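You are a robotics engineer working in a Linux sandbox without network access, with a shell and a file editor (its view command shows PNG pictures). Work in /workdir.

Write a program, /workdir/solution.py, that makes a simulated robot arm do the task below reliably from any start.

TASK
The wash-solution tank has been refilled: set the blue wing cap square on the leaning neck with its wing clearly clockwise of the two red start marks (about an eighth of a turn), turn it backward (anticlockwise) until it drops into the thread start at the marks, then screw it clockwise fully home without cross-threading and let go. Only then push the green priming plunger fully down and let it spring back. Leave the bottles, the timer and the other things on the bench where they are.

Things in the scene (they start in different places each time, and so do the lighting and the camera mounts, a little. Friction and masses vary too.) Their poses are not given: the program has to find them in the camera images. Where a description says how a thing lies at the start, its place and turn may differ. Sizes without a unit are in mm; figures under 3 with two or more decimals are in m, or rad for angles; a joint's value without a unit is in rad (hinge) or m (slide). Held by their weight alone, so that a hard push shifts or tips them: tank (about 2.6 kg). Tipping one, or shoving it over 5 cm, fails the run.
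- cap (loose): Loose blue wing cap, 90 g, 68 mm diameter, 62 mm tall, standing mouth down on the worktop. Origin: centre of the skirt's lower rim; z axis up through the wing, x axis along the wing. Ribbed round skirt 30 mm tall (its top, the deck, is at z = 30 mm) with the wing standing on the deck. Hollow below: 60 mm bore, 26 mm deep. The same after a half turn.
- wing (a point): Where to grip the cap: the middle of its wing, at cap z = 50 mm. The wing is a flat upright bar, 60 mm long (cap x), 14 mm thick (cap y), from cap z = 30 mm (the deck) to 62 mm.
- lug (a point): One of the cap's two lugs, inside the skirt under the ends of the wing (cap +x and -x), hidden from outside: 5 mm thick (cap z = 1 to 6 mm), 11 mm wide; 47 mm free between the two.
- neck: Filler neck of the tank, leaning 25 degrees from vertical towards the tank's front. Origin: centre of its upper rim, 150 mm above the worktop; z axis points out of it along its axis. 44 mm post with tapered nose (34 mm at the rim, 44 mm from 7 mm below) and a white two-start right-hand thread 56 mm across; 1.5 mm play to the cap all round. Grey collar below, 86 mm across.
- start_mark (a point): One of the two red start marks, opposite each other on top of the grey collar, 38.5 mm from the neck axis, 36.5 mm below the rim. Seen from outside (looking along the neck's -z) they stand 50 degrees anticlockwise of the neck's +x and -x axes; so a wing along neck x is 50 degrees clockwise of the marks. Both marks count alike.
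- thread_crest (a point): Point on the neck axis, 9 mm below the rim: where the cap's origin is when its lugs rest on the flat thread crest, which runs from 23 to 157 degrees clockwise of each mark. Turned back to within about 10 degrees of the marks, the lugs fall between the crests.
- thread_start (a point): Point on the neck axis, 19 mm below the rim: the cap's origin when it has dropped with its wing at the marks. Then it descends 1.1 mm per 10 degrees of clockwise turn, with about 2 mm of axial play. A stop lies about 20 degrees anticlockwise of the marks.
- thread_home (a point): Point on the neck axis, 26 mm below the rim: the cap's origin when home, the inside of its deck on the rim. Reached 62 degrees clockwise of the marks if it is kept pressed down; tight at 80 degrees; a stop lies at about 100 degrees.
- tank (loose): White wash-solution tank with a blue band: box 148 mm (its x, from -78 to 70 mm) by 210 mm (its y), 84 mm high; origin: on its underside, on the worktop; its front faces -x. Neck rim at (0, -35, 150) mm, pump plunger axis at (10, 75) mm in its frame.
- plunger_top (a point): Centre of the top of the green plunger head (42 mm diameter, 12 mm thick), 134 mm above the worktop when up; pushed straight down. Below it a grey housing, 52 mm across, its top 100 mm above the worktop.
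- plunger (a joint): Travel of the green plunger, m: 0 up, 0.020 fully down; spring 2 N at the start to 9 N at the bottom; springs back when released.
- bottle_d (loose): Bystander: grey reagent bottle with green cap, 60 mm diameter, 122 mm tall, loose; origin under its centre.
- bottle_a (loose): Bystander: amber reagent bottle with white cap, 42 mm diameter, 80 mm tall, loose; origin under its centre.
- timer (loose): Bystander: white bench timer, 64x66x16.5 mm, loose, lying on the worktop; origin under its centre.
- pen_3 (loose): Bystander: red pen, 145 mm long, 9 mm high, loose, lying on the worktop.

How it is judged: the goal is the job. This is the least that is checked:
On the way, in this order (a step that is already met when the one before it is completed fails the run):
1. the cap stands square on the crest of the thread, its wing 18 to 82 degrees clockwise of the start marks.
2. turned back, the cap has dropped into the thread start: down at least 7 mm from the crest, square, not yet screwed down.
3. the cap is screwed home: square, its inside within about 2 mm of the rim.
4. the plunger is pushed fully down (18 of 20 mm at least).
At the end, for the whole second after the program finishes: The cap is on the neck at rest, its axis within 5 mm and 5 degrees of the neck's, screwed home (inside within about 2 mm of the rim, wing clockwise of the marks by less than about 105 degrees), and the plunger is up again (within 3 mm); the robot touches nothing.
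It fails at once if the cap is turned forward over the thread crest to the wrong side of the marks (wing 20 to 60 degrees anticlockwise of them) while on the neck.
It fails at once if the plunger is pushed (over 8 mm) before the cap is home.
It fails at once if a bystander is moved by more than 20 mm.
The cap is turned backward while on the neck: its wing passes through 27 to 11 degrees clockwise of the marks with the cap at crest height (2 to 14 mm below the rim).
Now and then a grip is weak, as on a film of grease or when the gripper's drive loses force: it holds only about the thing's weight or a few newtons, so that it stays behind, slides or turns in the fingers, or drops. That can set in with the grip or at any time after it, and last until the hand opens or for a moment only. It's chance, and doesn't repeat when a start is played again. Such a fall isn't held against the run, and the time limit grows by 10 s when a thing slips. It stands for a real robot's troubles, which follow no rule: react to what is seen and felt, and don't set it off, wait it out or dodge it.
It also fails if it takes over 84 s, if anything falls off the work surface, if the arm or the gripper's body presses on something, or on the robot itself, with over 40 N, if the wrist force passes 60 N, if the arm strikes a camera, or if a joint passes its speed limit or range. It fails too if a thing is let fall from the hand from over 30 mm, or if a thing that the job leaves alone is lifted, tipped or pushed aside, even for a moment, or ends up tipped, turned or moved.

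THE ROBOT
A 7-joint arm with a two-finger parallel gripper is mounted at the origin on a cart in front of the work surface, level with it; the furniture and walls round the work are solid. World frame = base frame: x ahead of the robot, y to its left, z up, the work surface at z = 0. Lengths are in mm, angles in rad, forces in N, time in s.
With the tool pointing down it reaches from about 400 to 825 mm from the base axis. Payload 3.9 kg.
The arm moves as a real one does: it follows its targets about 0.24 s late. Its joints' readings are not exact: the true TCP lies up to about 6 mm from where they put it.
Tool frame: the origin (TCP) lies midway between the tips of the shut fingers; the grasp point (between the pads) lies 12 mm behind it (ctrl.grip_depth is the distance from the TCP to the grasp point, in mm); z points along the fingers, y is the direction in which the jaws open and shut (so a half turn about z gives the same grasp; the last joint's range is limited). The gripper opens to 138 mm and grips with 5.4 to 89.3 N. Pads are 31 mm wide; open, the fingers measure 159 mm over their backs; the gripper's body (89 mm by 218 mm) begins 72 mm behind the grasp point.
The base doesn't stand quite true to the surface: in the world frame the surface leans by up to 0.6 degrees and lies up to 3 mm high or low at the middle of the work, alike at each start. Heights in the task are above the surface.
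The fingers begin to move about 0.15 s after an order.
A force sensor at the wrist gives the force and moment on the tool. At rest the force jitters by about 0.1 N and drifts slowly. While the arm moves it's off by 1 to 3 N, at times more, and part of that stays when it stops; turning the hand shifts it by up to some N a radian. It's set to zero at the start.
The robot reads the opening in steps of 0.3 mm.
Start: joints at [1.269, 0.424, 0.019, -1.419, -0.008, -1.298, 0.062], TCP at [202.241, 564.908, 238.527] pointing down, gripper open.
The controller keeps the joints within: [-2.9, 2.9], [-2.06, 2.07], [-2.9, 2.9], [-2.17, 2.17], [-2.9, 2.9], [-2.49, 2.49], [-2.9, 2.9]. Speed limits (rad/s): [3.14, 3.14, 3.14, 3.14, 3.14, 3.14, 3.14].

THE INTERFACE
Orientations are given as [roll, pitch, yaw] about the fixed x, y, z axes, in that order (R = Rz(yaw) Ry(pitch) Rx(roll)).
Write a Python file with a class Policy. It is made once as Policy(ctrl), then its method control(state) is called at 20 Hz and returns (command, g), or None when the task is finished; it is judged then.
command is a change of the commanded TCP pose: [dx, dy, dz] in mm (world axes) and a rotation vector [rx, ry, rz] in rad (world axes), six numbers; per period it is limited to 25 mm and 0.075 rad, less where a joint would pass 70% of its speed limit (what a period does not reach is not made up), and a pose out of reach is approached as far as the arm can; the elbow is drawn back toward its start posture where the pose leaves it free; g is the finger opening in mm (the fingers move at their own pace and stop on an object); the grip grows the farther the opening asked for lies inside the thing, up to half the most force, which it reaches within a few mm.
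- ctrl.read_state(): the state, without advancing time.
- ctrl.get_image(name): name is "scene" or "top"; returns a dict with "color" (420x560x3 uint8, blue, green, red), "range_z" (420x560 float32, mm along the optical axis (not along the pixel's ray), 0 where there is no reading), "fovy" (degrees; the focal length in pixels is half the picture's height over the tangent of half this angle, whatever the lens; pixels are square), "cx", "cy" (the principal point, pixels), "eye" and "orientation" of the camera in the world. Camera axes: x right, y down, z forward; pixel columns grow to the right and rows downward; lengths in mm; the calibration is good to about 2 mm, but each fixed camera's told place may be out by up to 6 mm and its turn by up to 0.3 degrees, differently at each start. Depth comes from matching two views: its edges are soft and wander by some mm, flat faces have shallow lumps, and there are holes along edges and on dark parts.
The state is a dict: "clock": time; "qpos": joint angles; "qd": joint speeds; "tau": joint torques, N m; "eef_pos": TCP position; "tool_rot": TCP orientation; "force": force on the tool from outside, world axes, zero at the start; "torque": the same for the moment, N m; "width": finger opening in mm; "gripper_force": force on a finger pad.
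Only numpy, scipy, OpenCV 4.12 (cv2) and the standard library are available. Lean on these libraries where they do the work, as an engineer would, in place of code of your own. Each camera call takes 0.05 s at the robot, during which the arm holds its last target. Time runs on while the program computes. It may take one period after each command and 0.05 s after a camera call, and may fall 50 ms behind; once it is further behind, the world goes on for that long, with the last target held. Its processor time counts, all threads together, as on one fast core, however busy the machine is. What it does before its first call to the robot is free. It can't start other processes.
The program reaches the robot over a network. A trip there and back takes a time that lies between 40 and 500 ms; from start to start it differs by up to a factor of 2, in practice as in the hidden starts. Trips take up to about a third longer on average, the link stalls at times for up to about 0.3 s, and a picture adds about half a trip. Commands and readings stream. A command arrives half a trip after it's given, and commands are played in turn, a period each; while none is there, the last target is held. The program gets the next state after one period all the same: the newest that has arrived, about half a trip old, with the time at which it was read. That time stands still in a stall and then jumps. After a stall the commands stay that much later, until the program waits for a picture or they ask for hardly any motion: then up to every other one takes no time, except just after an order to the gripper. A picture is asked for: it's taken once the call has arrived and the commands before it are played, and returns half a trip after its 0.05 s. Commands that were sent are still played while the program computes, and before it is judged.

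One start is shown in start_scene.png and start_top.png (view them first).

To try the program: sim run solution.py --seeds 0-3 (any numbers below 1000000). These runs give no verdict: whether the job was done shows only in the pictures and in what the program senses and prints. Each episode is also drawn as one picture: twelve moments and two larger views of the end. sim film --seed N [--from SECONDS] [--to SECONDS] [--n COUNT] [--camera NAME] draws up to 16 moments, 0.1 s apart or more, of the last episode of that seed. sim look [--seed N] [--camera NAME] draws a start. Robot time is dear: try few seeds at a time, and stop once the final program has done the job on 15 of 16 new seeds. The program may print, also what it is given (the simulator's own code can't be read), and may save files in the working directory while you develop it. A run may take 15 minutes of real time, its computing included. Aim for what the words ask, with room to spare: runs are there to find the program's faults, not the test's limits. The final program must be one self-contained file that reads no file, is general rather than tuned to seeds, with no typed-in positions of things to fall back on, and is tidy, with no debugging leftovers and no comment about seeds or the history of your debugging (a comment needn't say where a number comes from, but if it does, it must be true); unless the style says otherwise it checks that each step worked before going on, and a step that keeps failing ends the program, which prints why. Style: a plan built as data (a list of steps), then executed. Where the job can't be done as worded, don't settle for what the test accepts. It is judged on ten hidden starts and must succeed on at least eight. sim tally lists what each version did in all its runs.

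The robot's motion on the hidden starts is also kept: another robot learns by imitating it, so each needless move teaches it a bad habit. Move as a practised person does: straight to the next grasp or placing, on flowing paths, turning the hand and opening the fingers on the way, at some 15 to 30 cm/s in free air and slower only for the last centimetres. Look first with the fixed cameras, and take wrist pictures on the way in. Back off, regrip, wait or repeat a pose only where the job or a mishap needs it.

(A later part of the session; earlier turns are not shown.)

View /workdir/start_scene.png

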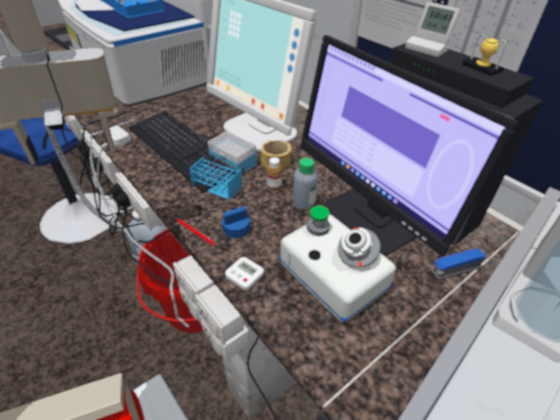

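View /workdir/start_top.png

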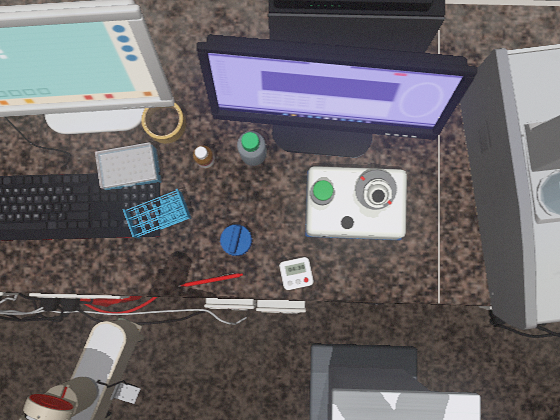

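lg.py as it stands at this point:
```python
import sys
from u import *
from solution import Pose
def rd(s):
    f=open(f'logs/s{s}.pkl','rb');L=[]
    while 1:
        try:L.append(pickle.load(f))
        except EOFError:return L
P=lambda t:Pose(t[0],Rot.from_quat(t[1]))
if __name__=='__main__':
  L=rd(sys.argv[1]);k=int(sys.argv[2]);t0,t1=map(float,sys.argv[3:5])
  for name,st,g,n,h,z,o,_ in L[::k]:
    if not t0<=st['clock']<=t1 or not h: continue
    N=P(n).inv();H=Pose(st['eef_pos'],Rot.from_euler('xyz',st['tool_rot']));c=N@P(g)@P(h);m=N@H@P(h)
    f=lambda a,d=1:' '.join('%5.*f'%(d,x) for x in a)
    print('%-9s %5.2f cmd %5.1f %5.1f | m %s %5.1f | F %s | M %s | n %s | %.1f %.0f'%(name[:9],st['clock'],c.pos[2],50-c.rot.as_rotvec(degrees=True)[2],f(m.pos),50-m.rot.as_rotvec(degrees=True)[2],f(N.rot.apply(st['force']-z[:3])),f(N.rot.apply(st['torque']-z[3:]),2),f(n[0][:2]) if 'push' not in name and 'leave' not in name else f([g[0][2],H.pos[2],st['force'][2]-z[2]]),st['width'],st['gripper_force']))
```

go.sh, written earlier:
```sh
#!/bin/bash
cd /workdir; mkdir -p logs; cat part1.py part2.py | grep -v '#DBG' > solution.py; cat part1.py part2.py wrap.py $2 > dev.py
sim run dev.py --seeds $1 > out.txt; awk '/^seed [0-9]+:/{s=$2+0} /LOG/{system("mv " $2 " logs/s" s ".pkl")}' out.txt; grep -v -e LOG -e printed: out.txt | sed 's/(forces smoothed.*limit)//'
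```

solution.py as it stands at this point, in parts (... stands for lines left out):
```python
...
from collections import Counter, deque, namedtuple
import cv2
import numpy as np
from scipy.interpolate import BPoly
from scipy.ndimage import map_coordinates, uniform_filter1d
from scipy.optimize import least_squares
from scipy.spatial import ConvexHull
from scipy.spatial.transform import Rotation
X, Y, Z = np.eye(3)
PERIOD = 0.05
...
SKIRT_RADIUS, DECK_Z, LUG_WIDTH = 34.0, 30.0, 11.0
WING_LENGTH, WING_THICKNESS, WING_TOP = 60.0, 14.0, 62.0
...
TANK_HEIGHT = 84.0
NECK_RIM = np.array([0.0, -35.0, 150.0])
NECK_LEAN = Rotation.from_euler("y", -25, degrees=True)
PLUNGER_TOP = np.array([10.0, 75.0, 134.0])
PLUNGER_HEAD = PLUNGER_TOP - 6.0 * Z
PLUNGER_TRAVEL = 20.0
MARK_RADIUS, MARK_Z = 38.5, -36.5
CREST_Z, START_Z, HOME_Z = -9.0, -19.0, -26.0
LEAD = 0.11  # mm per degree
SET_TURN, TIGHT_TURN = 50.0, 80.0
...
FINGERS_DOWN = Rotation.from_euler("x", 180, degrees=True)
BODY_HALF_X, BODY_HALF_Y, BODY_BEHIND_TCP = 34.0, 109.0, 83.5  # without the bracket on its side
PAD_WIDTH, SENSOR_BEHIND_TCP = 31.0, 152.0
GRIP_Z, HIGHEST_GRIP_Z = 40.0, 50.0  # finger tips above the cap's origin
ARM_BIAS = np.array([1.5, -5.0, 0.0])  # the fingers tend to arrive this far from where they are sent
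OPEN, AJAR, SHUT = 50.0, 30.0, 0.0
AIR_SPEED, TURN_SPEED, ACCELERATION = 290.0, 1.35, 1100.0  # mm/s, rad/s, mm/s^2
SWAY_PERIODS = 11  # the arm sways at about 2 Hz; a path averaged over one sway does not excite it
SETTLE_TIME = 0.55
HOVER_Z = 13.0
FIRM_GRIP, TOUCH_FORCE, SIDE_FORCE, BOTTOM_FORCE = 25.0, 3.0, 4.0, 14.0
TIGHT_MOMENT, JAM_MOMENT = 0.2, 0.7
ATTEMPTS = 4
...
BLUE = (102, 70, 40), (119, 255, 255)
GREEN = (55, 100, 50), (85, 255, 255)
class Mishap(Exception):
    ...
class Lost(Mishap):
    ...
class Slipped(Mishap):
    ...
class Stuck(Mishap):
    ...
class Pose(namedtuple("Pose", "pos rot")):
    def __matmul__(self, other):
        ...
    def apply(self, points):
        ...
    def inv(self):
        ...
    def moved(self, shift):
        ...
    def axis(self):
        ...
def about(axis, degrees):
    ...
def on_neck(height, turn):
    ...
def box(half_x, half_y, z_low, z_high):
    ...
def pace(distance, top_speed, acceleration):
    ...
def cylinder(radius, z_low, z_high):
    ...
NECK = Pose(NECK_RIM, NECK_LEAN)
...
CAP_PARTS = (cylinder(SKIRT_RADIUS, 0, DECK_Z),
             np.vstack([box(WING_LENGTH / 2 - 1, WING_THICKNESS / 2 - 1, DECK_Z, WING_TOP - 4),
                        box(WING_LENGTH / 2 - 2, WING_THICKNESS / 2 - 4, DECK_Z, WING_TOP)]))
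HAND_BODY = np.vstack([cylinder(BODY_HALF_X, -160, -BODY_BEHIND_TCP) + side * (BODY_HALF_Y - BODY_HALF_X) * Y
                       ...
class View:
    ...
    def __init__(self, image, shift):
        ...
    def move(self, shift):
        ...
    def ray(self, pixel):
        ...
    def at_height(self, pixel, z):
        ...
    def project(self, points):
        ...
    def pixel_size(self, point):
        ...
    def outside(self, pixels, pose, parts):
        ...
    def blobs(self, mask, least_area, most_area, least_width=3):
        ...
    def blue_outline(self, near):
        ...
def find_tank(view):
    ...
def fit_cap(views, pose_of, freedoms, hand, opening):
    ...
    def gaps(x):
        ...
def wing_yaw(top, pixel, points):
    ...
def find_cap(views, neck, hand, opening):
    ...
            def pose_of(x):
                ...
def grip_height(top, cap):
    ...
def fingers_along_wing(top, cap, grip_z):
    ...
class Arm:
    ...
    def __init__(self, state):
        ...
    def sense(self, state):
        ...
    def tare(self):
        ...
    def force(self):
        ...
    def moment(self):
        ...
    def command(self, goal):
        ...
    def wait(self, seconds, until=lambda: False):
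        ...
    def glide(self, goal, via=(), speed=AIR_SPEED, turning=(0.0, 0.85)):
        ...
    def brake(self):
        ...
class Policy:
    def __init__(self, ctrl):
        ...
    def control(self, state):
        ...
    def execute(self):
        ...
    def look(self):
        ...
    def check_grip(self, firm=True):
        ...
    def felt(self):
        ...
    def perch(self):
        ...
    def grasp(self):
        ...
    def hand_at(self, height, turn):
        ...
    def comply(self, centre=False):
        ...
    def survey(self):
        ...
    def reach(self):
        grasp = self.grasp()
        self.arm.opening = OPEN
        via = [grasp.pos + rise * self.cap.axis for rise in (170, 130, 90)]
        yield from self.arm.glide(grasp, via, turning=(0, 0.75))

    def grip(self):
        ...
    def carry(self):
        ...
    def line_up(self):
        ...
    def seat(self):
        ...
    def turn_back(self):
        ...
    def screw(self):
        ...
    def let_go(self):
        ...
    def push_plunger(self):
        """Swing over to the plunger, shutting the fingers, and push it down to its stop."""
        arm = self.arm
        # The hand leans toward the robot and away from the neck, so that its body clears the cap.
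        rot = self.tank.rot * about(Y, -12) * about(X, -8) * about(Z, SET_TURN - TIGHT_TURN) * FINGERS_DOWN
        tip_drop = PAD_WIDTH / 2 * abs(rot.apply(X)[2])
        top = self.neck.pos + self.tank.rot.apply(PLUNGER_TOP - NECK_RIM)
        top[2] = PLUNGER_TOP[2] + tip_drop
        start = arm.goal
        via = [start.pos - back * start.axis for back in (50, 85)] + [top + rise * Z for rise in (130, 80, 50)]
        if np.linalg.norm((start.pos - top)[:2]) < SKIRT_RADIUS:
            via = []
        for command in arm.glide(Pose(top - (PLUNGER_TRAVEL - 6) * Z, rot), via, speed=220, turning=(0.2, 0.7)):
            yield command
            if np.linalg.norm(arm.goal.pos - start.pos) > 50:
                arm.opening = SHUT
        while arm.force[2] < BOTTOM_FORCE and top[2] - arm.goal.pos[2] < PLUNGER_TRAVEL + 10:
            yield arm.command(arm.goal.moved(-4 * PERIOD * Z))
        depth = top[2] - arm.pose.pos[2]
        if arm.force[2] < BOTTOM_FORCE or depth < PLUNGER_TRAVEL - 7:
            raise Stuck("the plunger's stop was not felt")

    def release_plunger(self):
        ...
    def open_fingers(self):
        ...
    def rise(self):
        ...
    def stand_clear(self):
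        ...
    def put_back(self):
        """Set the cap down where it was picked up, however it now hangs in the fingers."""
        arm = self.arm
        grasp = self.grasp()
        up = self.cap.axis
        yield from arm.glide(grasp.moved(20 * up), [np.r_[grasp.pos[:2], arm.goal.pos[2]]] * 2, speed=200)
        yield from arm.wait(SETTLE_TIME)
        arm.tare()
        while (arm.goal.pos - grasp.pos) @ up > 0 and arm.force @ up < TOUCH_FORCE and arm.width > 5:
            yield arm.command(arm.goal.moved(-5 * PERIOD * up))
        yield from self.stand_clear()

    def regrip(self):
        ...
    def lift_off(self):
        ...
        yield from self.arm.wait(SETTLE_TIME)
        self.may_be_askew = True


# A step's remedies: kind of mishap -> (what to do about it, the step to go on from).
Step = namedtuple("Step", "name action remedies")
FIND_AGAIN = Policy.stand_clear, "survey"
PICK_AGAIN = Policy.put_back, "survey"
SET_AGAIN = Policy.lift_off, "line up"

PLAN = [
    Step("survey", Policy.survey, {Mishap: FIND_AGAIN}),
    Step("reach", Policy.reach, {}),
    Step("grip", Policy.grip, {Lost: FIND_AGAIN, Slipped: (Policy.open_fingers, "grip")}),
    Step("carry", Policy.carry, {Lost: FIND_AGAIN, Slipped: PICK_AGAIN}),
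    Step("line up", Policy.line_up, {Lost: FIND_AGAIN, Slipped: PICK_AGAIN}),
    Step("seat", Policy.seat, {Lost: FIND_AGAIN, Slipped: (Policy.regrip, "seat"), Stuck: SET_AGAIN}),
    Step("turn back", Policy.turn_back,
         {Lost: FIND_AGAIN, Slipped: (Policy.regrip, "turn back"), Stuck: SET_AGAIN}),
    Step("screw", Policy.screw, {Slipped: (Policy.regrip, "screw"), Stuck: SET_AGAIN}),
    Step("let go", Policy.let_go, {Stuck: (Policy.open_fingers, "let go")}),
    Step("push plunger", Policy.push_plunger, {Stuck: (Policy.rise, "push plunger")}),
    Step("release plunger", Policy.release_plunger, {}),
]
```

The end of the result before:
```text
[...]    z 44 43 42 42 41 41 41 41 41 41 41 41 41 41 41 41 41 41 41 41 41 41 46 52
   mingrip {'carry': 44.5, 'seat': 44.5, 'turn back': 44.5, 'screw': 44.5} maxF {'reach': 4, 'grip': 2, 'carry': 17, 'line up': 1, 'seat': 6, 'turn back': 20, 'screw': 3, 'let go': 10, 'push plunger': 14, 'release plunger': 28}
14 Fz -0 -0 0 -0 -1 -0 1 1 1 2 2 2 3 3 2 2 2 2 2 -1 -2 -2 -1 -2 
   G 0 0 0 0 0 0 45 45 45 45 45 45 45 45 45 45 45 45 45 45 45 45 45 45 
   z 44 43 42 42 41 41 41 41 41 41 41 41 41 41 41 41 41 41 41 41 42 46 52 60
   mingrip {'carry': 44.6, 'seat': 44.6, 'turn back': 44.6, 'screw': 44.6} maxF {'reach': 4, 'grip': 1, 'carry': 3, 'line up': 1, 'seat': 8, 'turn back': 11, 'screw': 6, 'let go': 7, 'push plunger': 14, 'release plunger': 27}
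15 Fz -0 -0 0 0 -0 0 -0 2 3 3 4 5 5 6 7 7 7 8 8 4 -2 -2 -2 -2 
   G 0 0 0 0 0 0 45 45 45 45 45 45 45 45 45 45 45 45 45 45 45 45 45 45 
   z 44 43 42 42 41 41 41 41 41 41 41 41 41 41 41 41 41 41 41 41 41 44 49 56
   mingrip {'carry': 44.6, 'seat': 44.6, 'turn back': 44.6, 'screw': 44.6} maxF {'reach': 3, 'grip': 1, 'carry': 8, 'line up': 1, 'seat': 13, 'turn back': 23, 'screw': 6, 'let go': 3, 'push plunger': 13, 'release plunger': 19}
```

```bash
cd /workdir; python3 - <<'E'
s=open('part2.py').read()
s=s.replace('''via, turning=(0, 0.75))
''','''via, turning=(0, 0.75))
        yield from self.arm.wait(0.15)
''')
s=s.replace("(PLUNGER_TRAVEL - 6) * Z","(PLUNGER_TRAVEL - 2) * Z")
s=s.replace('''        while arm.force[2] < BOTTOM_FORCE and top[2] - arm.goal.pos[2] < PLUNGER_TRAVEL + 10:
            yield arm.command(arm.goal.moved(-4 * PERIOD * Z))
        depth = top[2] - arm.pose.pos[2]
''','''        for _ in range(round(4 / PERIOD)):
            depth = top[2] - arm.pose.pos[2]
            if arm.force[2] > BOTTOM_FORCE or depth > PLUNGER_TRAVEL + 8:
                break
            yield arm.command(arm.goal.moved(-4.5 * PERIOD * Z))
''')
s=s.replace('''-5 * PERIOD * up))
        yield from self.stand_clear()''','''-6 * PERIOD * up))
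        yield from self.open_fingers()
        yield from arm.glide(grasp)''')
s=s.replace('Policy.put_back, "survey"','Policy.put_back, "grip"')
open('part2.py','w').write(s)
E
cat > inj.sh <<'E'
# usage: inj.sh seed step tick kind
cat > /workdir/inj.py <<F

_P2 = Policy
class Policy(_P2):
    _n = 0; _on = False; _done = False; _k = 0
    def control(s, st):
        st = dict(st)
        if getattr(s, 'step', None) and s.step.name == "$2":
            s._n += 1
            if s._n == $3: s._on = True; print('INJECT', st['clock'])
        if s._on: s._k += 1
        if s._on and "$4" == 'drop' and st['width'] > 10 and s._k < 30: st['width'] = 13.8; st['gripper_force'] = 44.
        if s._on and "$4" == 'jam' and s._k == 1: st['torque'] = st['torque'] + s.neck.axis
        r = super().control(st)
        if r is None: return r
        if s._on and "$4" == 'drop' and s._k < 6: return r[0], 18
        if s._on and "$4" == 'weak':
            if r[1] > 20: s._on = False
            else: return r[0], 13.8
        return r
F
echo "=== $*"; /workdir/go.sh $1 inj.py
E
bash inj.sh 16 carry 30 drop; bash inj.sh 17 "line up" 2 drop; bash inj.sh 18 seat 2 weak; bash inj.sh 19 screw 10 weak; bash inj.sh 20 screw 25 jam
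```

```text
=== 16 carry 30 drop
seed 16: ran (17.22 s, 0.62 s of it while the program computed)
  peaks : {'wrist_N': 5.49, 'joint_speed': 0.32}
    standing [451.6 357.7   0. ] [ -0.  -0. -45.] 0.82
    neck [577.  18. 150.] -4.0 grip z 40.0
    INJECT 6.1583
    'carry': the cap is not in the hand; going on from 'survey'
       at 7.05
    standing [446.   99.4   0. ] [ 0.  0. 87.] 0.38
    leaning [438.8  94.9  23.6] [-14.  14.  56.] 0.48
    'survey': no cap with its wing up is to be seen; going on from 'survey'
       at 12.3833
    standing [445.8  99.7   0. ] [ 0.  0. 87.] 0.38
    leaning [447.1 100.1  26. ] [-20. -19.  84.] 0.48
    'survey': no cap with its wing up is to be seen; going on from 'survey'
       at 13.5167
    standing [445.8  99.8   0. ] [ 0.  0. 87.] 0.38
    leaning [446.8 100.3  26.1] [-18. -18.  79.] 0.48
    'survey': no cap with its wing up is to be seen; going on from 'survey'
       at 14.6417
    standing [445.6  99.4   0. ] [ 0.  0. 87.] 0.38
    leaning [436.7  93.1  25.2] [-16.  18.  59.] 0.49
    Giving up at 'survey': no cap with its wing up is to be seen
seed 16 drawn, picture: /workdir/pics/film_29_16.png
1 run
=== 17 line up 2 drop
seed 17: ran (17.33 s, 0.23 s of it while the program computed)
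  peaks : {'wrist_N': 2.67, 'joint_speed': 0.31}
    standing [432.7 295.1   0. ] [ 0.  0. 88.] 1.0
    neck [587.  12. 150.] -0.0 grip z 40.0
    sight 0.95 along 2.5 err [ 2.2  0.7 -3.2] ez -1.9 creep [ 0.1 -0.2  1.1]
    INJECT 8.0
    'seat': the cap is not in the hand; going on from 'survey'
       at 8.8
    standing None None 0
    leaning None None 0
    'survey': no cap with its wing up is to be seen; going on from 'survey'
       at 13.725
    standing None None 0
    leaning None None 0
    'survey': no cap with its wing up is to be seen; going on from 'survey'
       at 14.375
    standing None None 0
    leaning None None 0
    'survey': no cap with its wing up is to be seen; going on from 'survey'
       at 15.175
    standing None None 0
    leaning None None 0
    Giving up at 'survey': no cap with its wing up is to be seen
seed 17 drawn, picture: /workdir/pics/film_30_17.png
1 run
=== 18 seat 2 weak
seed 18: ran (62.34 s, 0.07 s of it while the program computed)
  peaks : {'wrist_N': 31.89, 'joint_speed': 0.35}
    standing [539.8 465.8   0. ] [ -0.  -0. -35.] 0.86
    neck [568.  60. 150.] 1.0 grip z 40.0
    sight 0.86 along 5.0 err [-4.1  1.6 -5.3] ez -6.5 creep [ 0.1 -0.2 -0. ]
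    INJECT 9.4
    crest -5.9 moved [-4.1  0.9 -5.3] 11.075
    'seat': the cap may have turned in the fingers; going on from 'seat'
       at 11.075
    crest -11.3 moved [-4.8  0.7 -2.2] 16.125
    'turn back': the cap does not drop into the thread start; going on from 'line up'
       at 22.975
    sight 0.99 along 12.25 err [-3.5  2.2 -3.6] ez -4.8 creep [ 0.1  0.7 -0.2]
    'line up': the cap has moved in the fingers; going on from 'grip'
       at 27.1917
    'carry': the grip is weak; going on from 'grip'
       at 36.2833
    sight 0.9 along 11.5 err [-3.6  2.1 -3.4] ez -4.6 creep [-0.1  1.1 -0. ]
    crest -12.2 moved [-3.6  2.1  1.7] 49.4917
    dropped 52.2917
    tight h -26.6 turn 76.4 cmd 80.3 M 0.21 54.8917
    plunger 21.5 59.1917
    head [1.4]
    Done: the cap is home and the plunger has been pushed.
seed 18 drawn, picture: /workdir/pics/film_31_18.png
1 run
=== 19 screw 10 weak
seed 19: ran (26.87 s, 0.07 s of it while the program computed)
  peaks : {'wrist_N': 25.37, 'joint_speed': 0.3}
    standing [477.9 437.3   0. ] [ 0.  0. 41.] 0.86
    neck [561.  11. 150.] -12.0 grip z 40.0
    sight 1.0 along 3.5 err [ 0.6  0.4 -3.8] ez -3.1 creep [ 0.2 -0.4  0.1]
    crest -9.2 moved [ 0.6  0.2 -0.3] 11.5833
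    dropped 14.5917
    INJECT 15.075
    'screw': the grip is weak; going on from 'screw'
       at 15.7
    tight h -25.0 turn 79.2 cmd 83.0 M 0.22 19.4417
    plunger 21.7 23.5417
    head [151.2   1.3]
    Done: the cap is home and the plunger has been pushed.
seed 19 drawn, picture: /workdir/pics/film_32_19.png
1 run
=== 20 screw 25 jam
seed 20: ran (38.96 s, 0.62 s of it while the program computed)
  peaks : {'wrist_N': 18.32, 'joint_speed': 0.36}
    standing [448.6 444.3   0. ] [ 0.  0. 12.] 0.96
    neck [563. -23. 150.] 2.0 grip z 40.0
    sight 0.91 along 0.25 err [ 0.6  9.2 -2.7] ez -2.2 creep [ 0.  -0.4 -0.1]
    crest -10.4 moved [ 0.6  9.2 -0.3] 11.8083
    dropped 14.725
    INJECT 15.975
    'screw': the cap jams in the thread; going on from 'line up'
       at 15.975
    sight 0.9 along 0.5 err [ 0.9  8.6 -4.5] ez -3.7 creep [ 0.  0. -0.]
    crest -10.9 moved [ 0.9  8.6 -0.4] 26.05
    'seat': the cap may have turned in the fingers; going on from 'seat'
       at 26.05
    'seat': the cap is not in the hand; going on from 'survey'
       at 28.775
    standing [371.4 -27.8   0. ] [ 0.  0. 75.] 0.42
    leaning [366.  -31.8  19.6] [ -9. -23.  75.] 0.53
    'survey': no cap with its wing up is to be seen; going on from 'survey'
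       at 34.1083
    standing [370.7 -28.2   0. ] [  0.   0. 101.] 0.4
    leaning [369.  -30.4  15. ] [-18. -19. 117.] 0.54
    'survey': no cap with its wing up is to be seen; going on from 'survey'
       at 35.2667
    standing [370.7 -28.3   0. ] [ 0.  0. 99.] 0.39
    leaning [368.3 -30.8  15.4] [-17. -18. 116.] 0.52
    'survey': no cap with its wing up is to be seen; going on from 'survey'
       at 36.4083
    standing [370.4 -28.5   0. ] [  0.   0. 100.] 0.39
    leaning [369.7 -30.1  14.3] [-17. -20. 114.] 0.56
    Giving up at 'survey': no cap with its wing up is to be seen
seed 20 drawn, picture: /workdir/pics/film_33_20.png
1 run
```

```bash
cd /workdir; sim film --seed 20 --from 26 --to 29.3 --n 12 --camera top; sim film --seed 18 --from 11 --to 22 --n 12 --camera top;  python3 lg.py 20 4 25.5 29.2; python3 lg.py 18 6 10.5 22; python3 -c "
import cv2,numpy as np
a=[cv2.imread('pics/'+f)[675:] for f in('film_29_16.png','film_30_17.png','film_33_20.png')];cv2.imwrite('a.png',np.vstack(a))"; ls pics
```

View /workdir/a.png

```text
picture: /workdir/pics/part_1_20.png
picture: /workdir/pics/part_2_18.png
seat      25.68 cmd -12.3  50.0 | m  -0.0   0.5 -10.1  50.0 | F   0.0  -0.0  -0.2 | M  0.00 -0.00  0.00 | n 563.4 -14.5 | 13.8 45
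seat      25.86 cmd -11.8  50.0 | m  -0.0   0.5 -10.6  50.0 | F  -0.5   0.3   4.2 | M  0.07  0.15  0.02 | n 563.4 -14.5 | 13.8 45
seat      26.05 cmd -10.2  50.0 | m  -0.0   0.5  -9.0  50.0 | F  -1.5   0.3  10.0 | M  0.13  0.38  0.02 | n 564.2 -14.4 | 13.8 45
seat      26.27 cmd -10.2  50.0 | m   0.0   0.5  -9.2  50.0 | F  -2.3   0.5  14.6 | M  0.17  0.54  0.01 | n 564.2 -14.4 | 13.8 45
seat      26.48 cmd -10.2  50.0 | m   0.0   0.5  -9.2  50.0 | F  -2.3   0.4  14.8 | M  0.17  0.56  0.01 | n 564.2 -14.4 | 13.8 45
seat      26.67 cmd  -9.9  50.0 | m   1.1   0.8 -10.2  49.9 | F   0.7  -0.2   1.3 | M  0.01 -0.10  0.00 | n 564.2 -14.4 | 28.3 0
seat      26.88 cmd  -9.1  50.0 | m   0.2   0.5 -10.4  49.9 | F   0.9  -0.1   1.1 | M -0.01 -0.09  0.01 | n 564.2 -14.4 | 30.1 0
seat      27.08 cmd  -8.3  50.0 | m   0.1   0.5 -10.5  50.0 | F   0.6  -0.2   1.0 | M -0.02 -0.07  0.02 | n 564.2 -14.4 | 30.1 0
seat      27.26 cmd  -8.0  50.0 | m   0.1   0.9 -10.5  50.0 | F   0.6  -0.2   1.1 | M -0.01 -0.09  0.01 | n 564.2 -14.4 | 30.1 0
seat      27.48 cmd  -8.0  50.0 | m  -0.9   0.7 -10.5  50.0 | F   0.7   0.1   1.0 | M -0.00 -0.09 -0.00 | n 564.2 -14.4 | 30.1 0
seat      27.68 cmd  -8.0  50.0 | m  -1.7   0.5 -10.5  50.0 | F   0.7   0.3   0.7 | M  0.01 -0.09  0.00 | n 564.2 -14.4 | 30.1 0
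seat      27.88 cmd  -8.0  50.0 | m  -1.2   0.4  -9.3  50.0 | F   0.6   0.4   0.7 | M  0.02 -0.09  0.00 | n 564.2 -14.4 | 4.6 0
seat      28.07 cmd  -8.0  50.0 | m  -0.7   0.4  -8.5  50.0 | F   0.8   0.2   1.0 | M -0.00 -0.10  0.01 | n 564.2 -14.4 | 0.5 0
seat      28.28 cmd  -8.0  50.0 | m  -0.5   0.3  -8.2  50.0 | F   0.9  -0.1   0.8 | M -0.02 -0.09  0.00 | n 564.2 -14.4 | 0.5 0
seat      28.43 cmd  -8.0  50.0 | m  -0.4   1.0  -8.3  49.9 | F   1.1   0.3   0.9 | M  0.01 -0.11  0.00 | n 564.2 -14.4 | 0.5 0
seat      28.68 cmd  -8.0  50.0 | m  -0.4   0.6  -8.2  50.0 | F   1.1   0.4   0.9 | M -0.00 -0.09  0.01 | n 564.2 -14.4 | 0.5 0
seat      28.87 cmd  -8.0  50.0 | m  -0.3   0.5  -8.2  50.0 | F   1.0   0.2   0.8 | M  0.01 -0.11  0.01 | n 564.2 -14.4 | 0.5 0
seat      29.08 cmd  -8.0  50.0 | m  -0.3   0.5  -8.2  50.0 | F   1.0   0.4   1.0 | M  0.01 -0.09  0.01 | n 564.2 -14.4 | 0.5 0
seat      10.72 cmd  -6.6  50.0 | m   0.2   0.8  -5.4  49.9 | F  -0.8   0.3   5.1 | M -0.03  0.18 -0.00 | n 566.9  60.9 | 14.0 7
seat      11.03 cmd  -7.0  50.0 | m   0.3   1.3  -5.8  49.9 | F  -2.5  -0.2  15.1 | M -0.18  0.55 -0.01 | n 566.9  60.4 | 14.0 7
seat      11.31 cmd -10.1  50.0 | m   0.4   1.3  -9.0  49.9 | F  -2.5  -0.2  15.0 | M -0.15  0.55 -0.01 | n 565.6  60.4 | 14.0 7
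seat      11.62 cmd  -9.9  50.0 | m   0.4   1.9 -10.3  49.9 | F   0.7   0.5   0.5 | M  0.02 -0.09  0.02 | n 565.6  60.4 | 29.1 0
seat      11.92 cmd  -8.7  50.0 | m   0.4   0.7 -10.3  50.0 | F   0.2  -0.0   0.1 | M -0.03 -0.07  0.01 | n 565.6  60.4 | 30.1 0
seat      12.22 cmd  -8.0  50.0 | m   0.3   0.9 -10.3  50.0 | F   0.5  -0.3   0.5 | M -0.04 -0.10  0.01 | n 565.6  60.4 | 30.1 0
seat      12.52 cmd  -8.0  50.0 | m  -1.3   0.5 -10.3  50.0 | F   0.1   0.0   0.5 | M -0.03 -0.06  0.01 | n 565.6  60.4 | 30.1 0
seat      12.82 cmd  -8.7  50.0 | m  -1.0   0.1  -9.0  50.0 | F  -0.4  -0.2  -0.6 | M -0.01  0.09  0.00 | n 565.6  60.4 | 13.8 45
seat      13.09 cmd -10.2  50.0 | m  -0.8   0.2  -8.3  50.0 | F  -0.6  -0.2  -0.1 | M -0.04  0.19  0.01 | n 565.6  60.4 | 13.8 45
seat      13.36 cmd -10.8  50.0 | m  -0.8   0.2  -8.3  50.0 | F  -0.5  -0.4  -0.0 | M -0.05  0.20  0.02 | n 565.6  60.4 | 13.8 45
seat      13.72 cmd -11.0  50.0 | m  -0.4   0.9  -8.7  49.6 | F  -3.6  -0.5   2.1 | M -0.05  0.94  0.02 | n 565.6  60.4 | 13.8 45
seat      14.02 cmd -11.4  50.0 | m  -0.5   1.8 -10.2  49.7 | F  -3.9  -0.5   3.6 | M -0.07  1.05  0.01 | n 565.6  60.3 | 13.8 45
seat      14.31 cmd -12.0  50.0 | m  -0.4   1.8 -10.8  49.8 | F  -4.2  -0.5   6.6 | M -0.10  1.15  0.01 | n 565.6  60.3 | 13.8 45
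seat      14.62 cmd -12.0  50.0 | m  -0.3   1.8 -10.8  49.8 | F  -4.5  -0.5   6.5 | M -0.11  1.22 -0.00 | n 565.6  60.3 | 13.8 45
seat      14.93 cmd -12.3  50.0 | m  -0.2   1.9 -11.1  49.8 | F  -4.7  -1.1   7.9 | M -0.24  1.24  0.02 | n 565.5  60.2 | 13.8 45
seat      15.22 cmd -12.3  50.0 | m  -0.1   1.9 -11.1  49.8 | F  -5.0  -1.1   8.4 | M -0.24  1.29  0.01 | n 565.4  60.2 | 13.8 45
seat      15.53 cmd -12.4  50.0 | m   0.0   1.9 -11.2  49.8 | F  -5.1  -1.0   8.3 | M -0.24  1.36  0.00 | n 565.3  60.2 | 13.8 45
seat      15.82 cmd -12.4  50.0 | m   0.2   2.0 -11.2  49.8 | F  -5.3  -1.1   8.5 | M -0.24  1.37 -0.00 | n 565.1  60.1 | 13.8 45
turn back 16.12 cmd  -9.6  49.7 | m   0.3   2.0  -9.0  49.8 | F  -4.6  -1.0   9.1 | M -0.25  1.25 -0.00 | n 566.0  60.1 | 13.8 45
turn back 16.42 cmd  -9.6  41.4 | m   0.4   2.0  -9.1  49.8 | F  -4.5  -1.2   9.1 | M -0.25  1.20 -0.00 | n 565.9  60.1 | 13.8 45
turn back 16.71 cmd  -9.6  31.0 | m   0.4   2.0  -9.8  48.1 | F  -3.2  -1.0   9.5 | M -0.22  0.89 -0.11 | n 565.9  60.1 | 13.8 45
turn back 17.02 cmd  -9.6  20.5 | m   2.4   0.1 -11.6  39.0 | F  -1.2  -0.2   7.5 | M -0.13  0.06 -0.05 | n 565.9  60.1 | 13.8 45
turn back 17.32 cmd  -9.9  10.1 | m   3.8   0.3 -11.5  28.6 | F  -0.2  -0.6   6.6 | M -0.08 -0.20 -0.05 | n 565.9  60.1 | 13.8 45
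turn back 17.62 cmd -11.1   2.7 | m   3.4   1.3 -11.4  18.1 | F  -0.8   0.8   7.9 | M  0.03  0.15 -0.07 | n 565.9  60.1 | 13.8 45
turn back 17.93 cmd -11.5   0.0 | m   2.2   4.0 -11.5   8.3 | F  -1.7   0.3  14.3 | M -0.24  0.75 -0.26 | n 565.9  60.1 | 13.8 45
turn back 18.22 cmd -14.6   0.0 | m   3.4   4.1 -11.6   2.6 | F  -1.1  -0.3  17.1 | M -0.32  0.63 -0.27 | n 565.6  60.4 | 13.8 45
turn back 18.52 cmd -14.8   0.0 | m   4.5   4.1 -11.8   0.8 | F  -1.4  -0.4  14.9 | M -0.41  0.79 -0.24 | n 565.4  60.5 | 13.8 45
turn back 18.82 cmd -18.0   0.0 | m   5.2   4.0 -12.1   0.4 | F  -1.2  -0.2  17.9 | M -0.38  0.70 -0.22 | n 565.3  60.7 | 13.8 45
turn back 19.12 cmd -19.3   0.0 | m   5.2   4.1 -12.2   0.4 | F  -1.1   0.1  24.6 | M -0.47  0.75 -0.24 | n 565.3  60.7 | 13.8 45
turn back 19.40 cmd -19.3   0.0 | m   7.7   5.7 -14.4   0.2 | F   1.5   0.6  28.8 | M -0.46  0.09 -0.12 | n 565.3  60.7 | 13.8 45
turn back 19.70 cmd -19.3   0.0 | m   8.2   6.4 -15.0   0.1 | F   2.7   0.7  30.3 | M -0.47 -0.20 -0.11 | n 565.3  60.7 | 13.8 45
turn back 20.02 cmd -19.3   0.0 | m   8.2   6.5 -15.0   0.1 | F   3.7   1.2  31.6 | M -0.45 -0.41 -0.11 | n 565.3  60.7 | 13.8 45
turn back 20.32 cmd -19.3   0.0 | m   8.2   6.5 -15.1   0.1 | F   3.2   0.9  31.6 | M -0.47 -0.26 -0.11 | n 565.3  60.7 | 13.8 45
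turn back 20.62 cmd -19.3   0.0 | m   8.2   6.5 -15.1   0.1 | F   3.0   1.0  31.8 | M -0.46 -0.26 -0.12 | n 565.3  60.7 | 13.8 45
turn back 20.92 cmd -19.3   0.0 | m   8.2   6.5 -15.1   0.1 | F   3.1   1.0  31.9 | M -0.46 -0.25 -0.12 | n 565.3  60.7 | 13.8 45
turn back 21.21 cmd -19.3   0.0 | m   8.2   6.5 -15.1   0.1 | F   3.0   1.0  31.9 | M -0.45 -0.23 -0.12 | n 565.3  60.7 | 13.8 45
turn back 21.52 cmd -19.3   0.0 | m   8.2   6.5 -15.1   0.1 | F   2.9   1.1  32.1 | M -0.45 -0.23 -0.11 | n 565.3  60.7 | 13.8 45
turn back 21.82 cmd -19.3   0.0 | m   8.2   6.5 -15.1   0.1 | F   3.0   1.0  32.2 | M -0.45 -0.21 -0.12 | n 565.3  60.7 | 13.8 45
film_15_0.png
film_16_0.png
film_17_0.png
film_21_10.png
film_21_11.png
film_21_8.png
film_21_9.png
film_28_10.png
film_28_11.png
film_28_12.png
film_28_13.png
film_28_14.png
film_28_15.png
film_28_9.png
film_29_16.png
film_30_17.png
film_31_18.png
film_32_19.png
film_33_20.png
part_0_13.png
part_1_20.png
part_2_18.png
```

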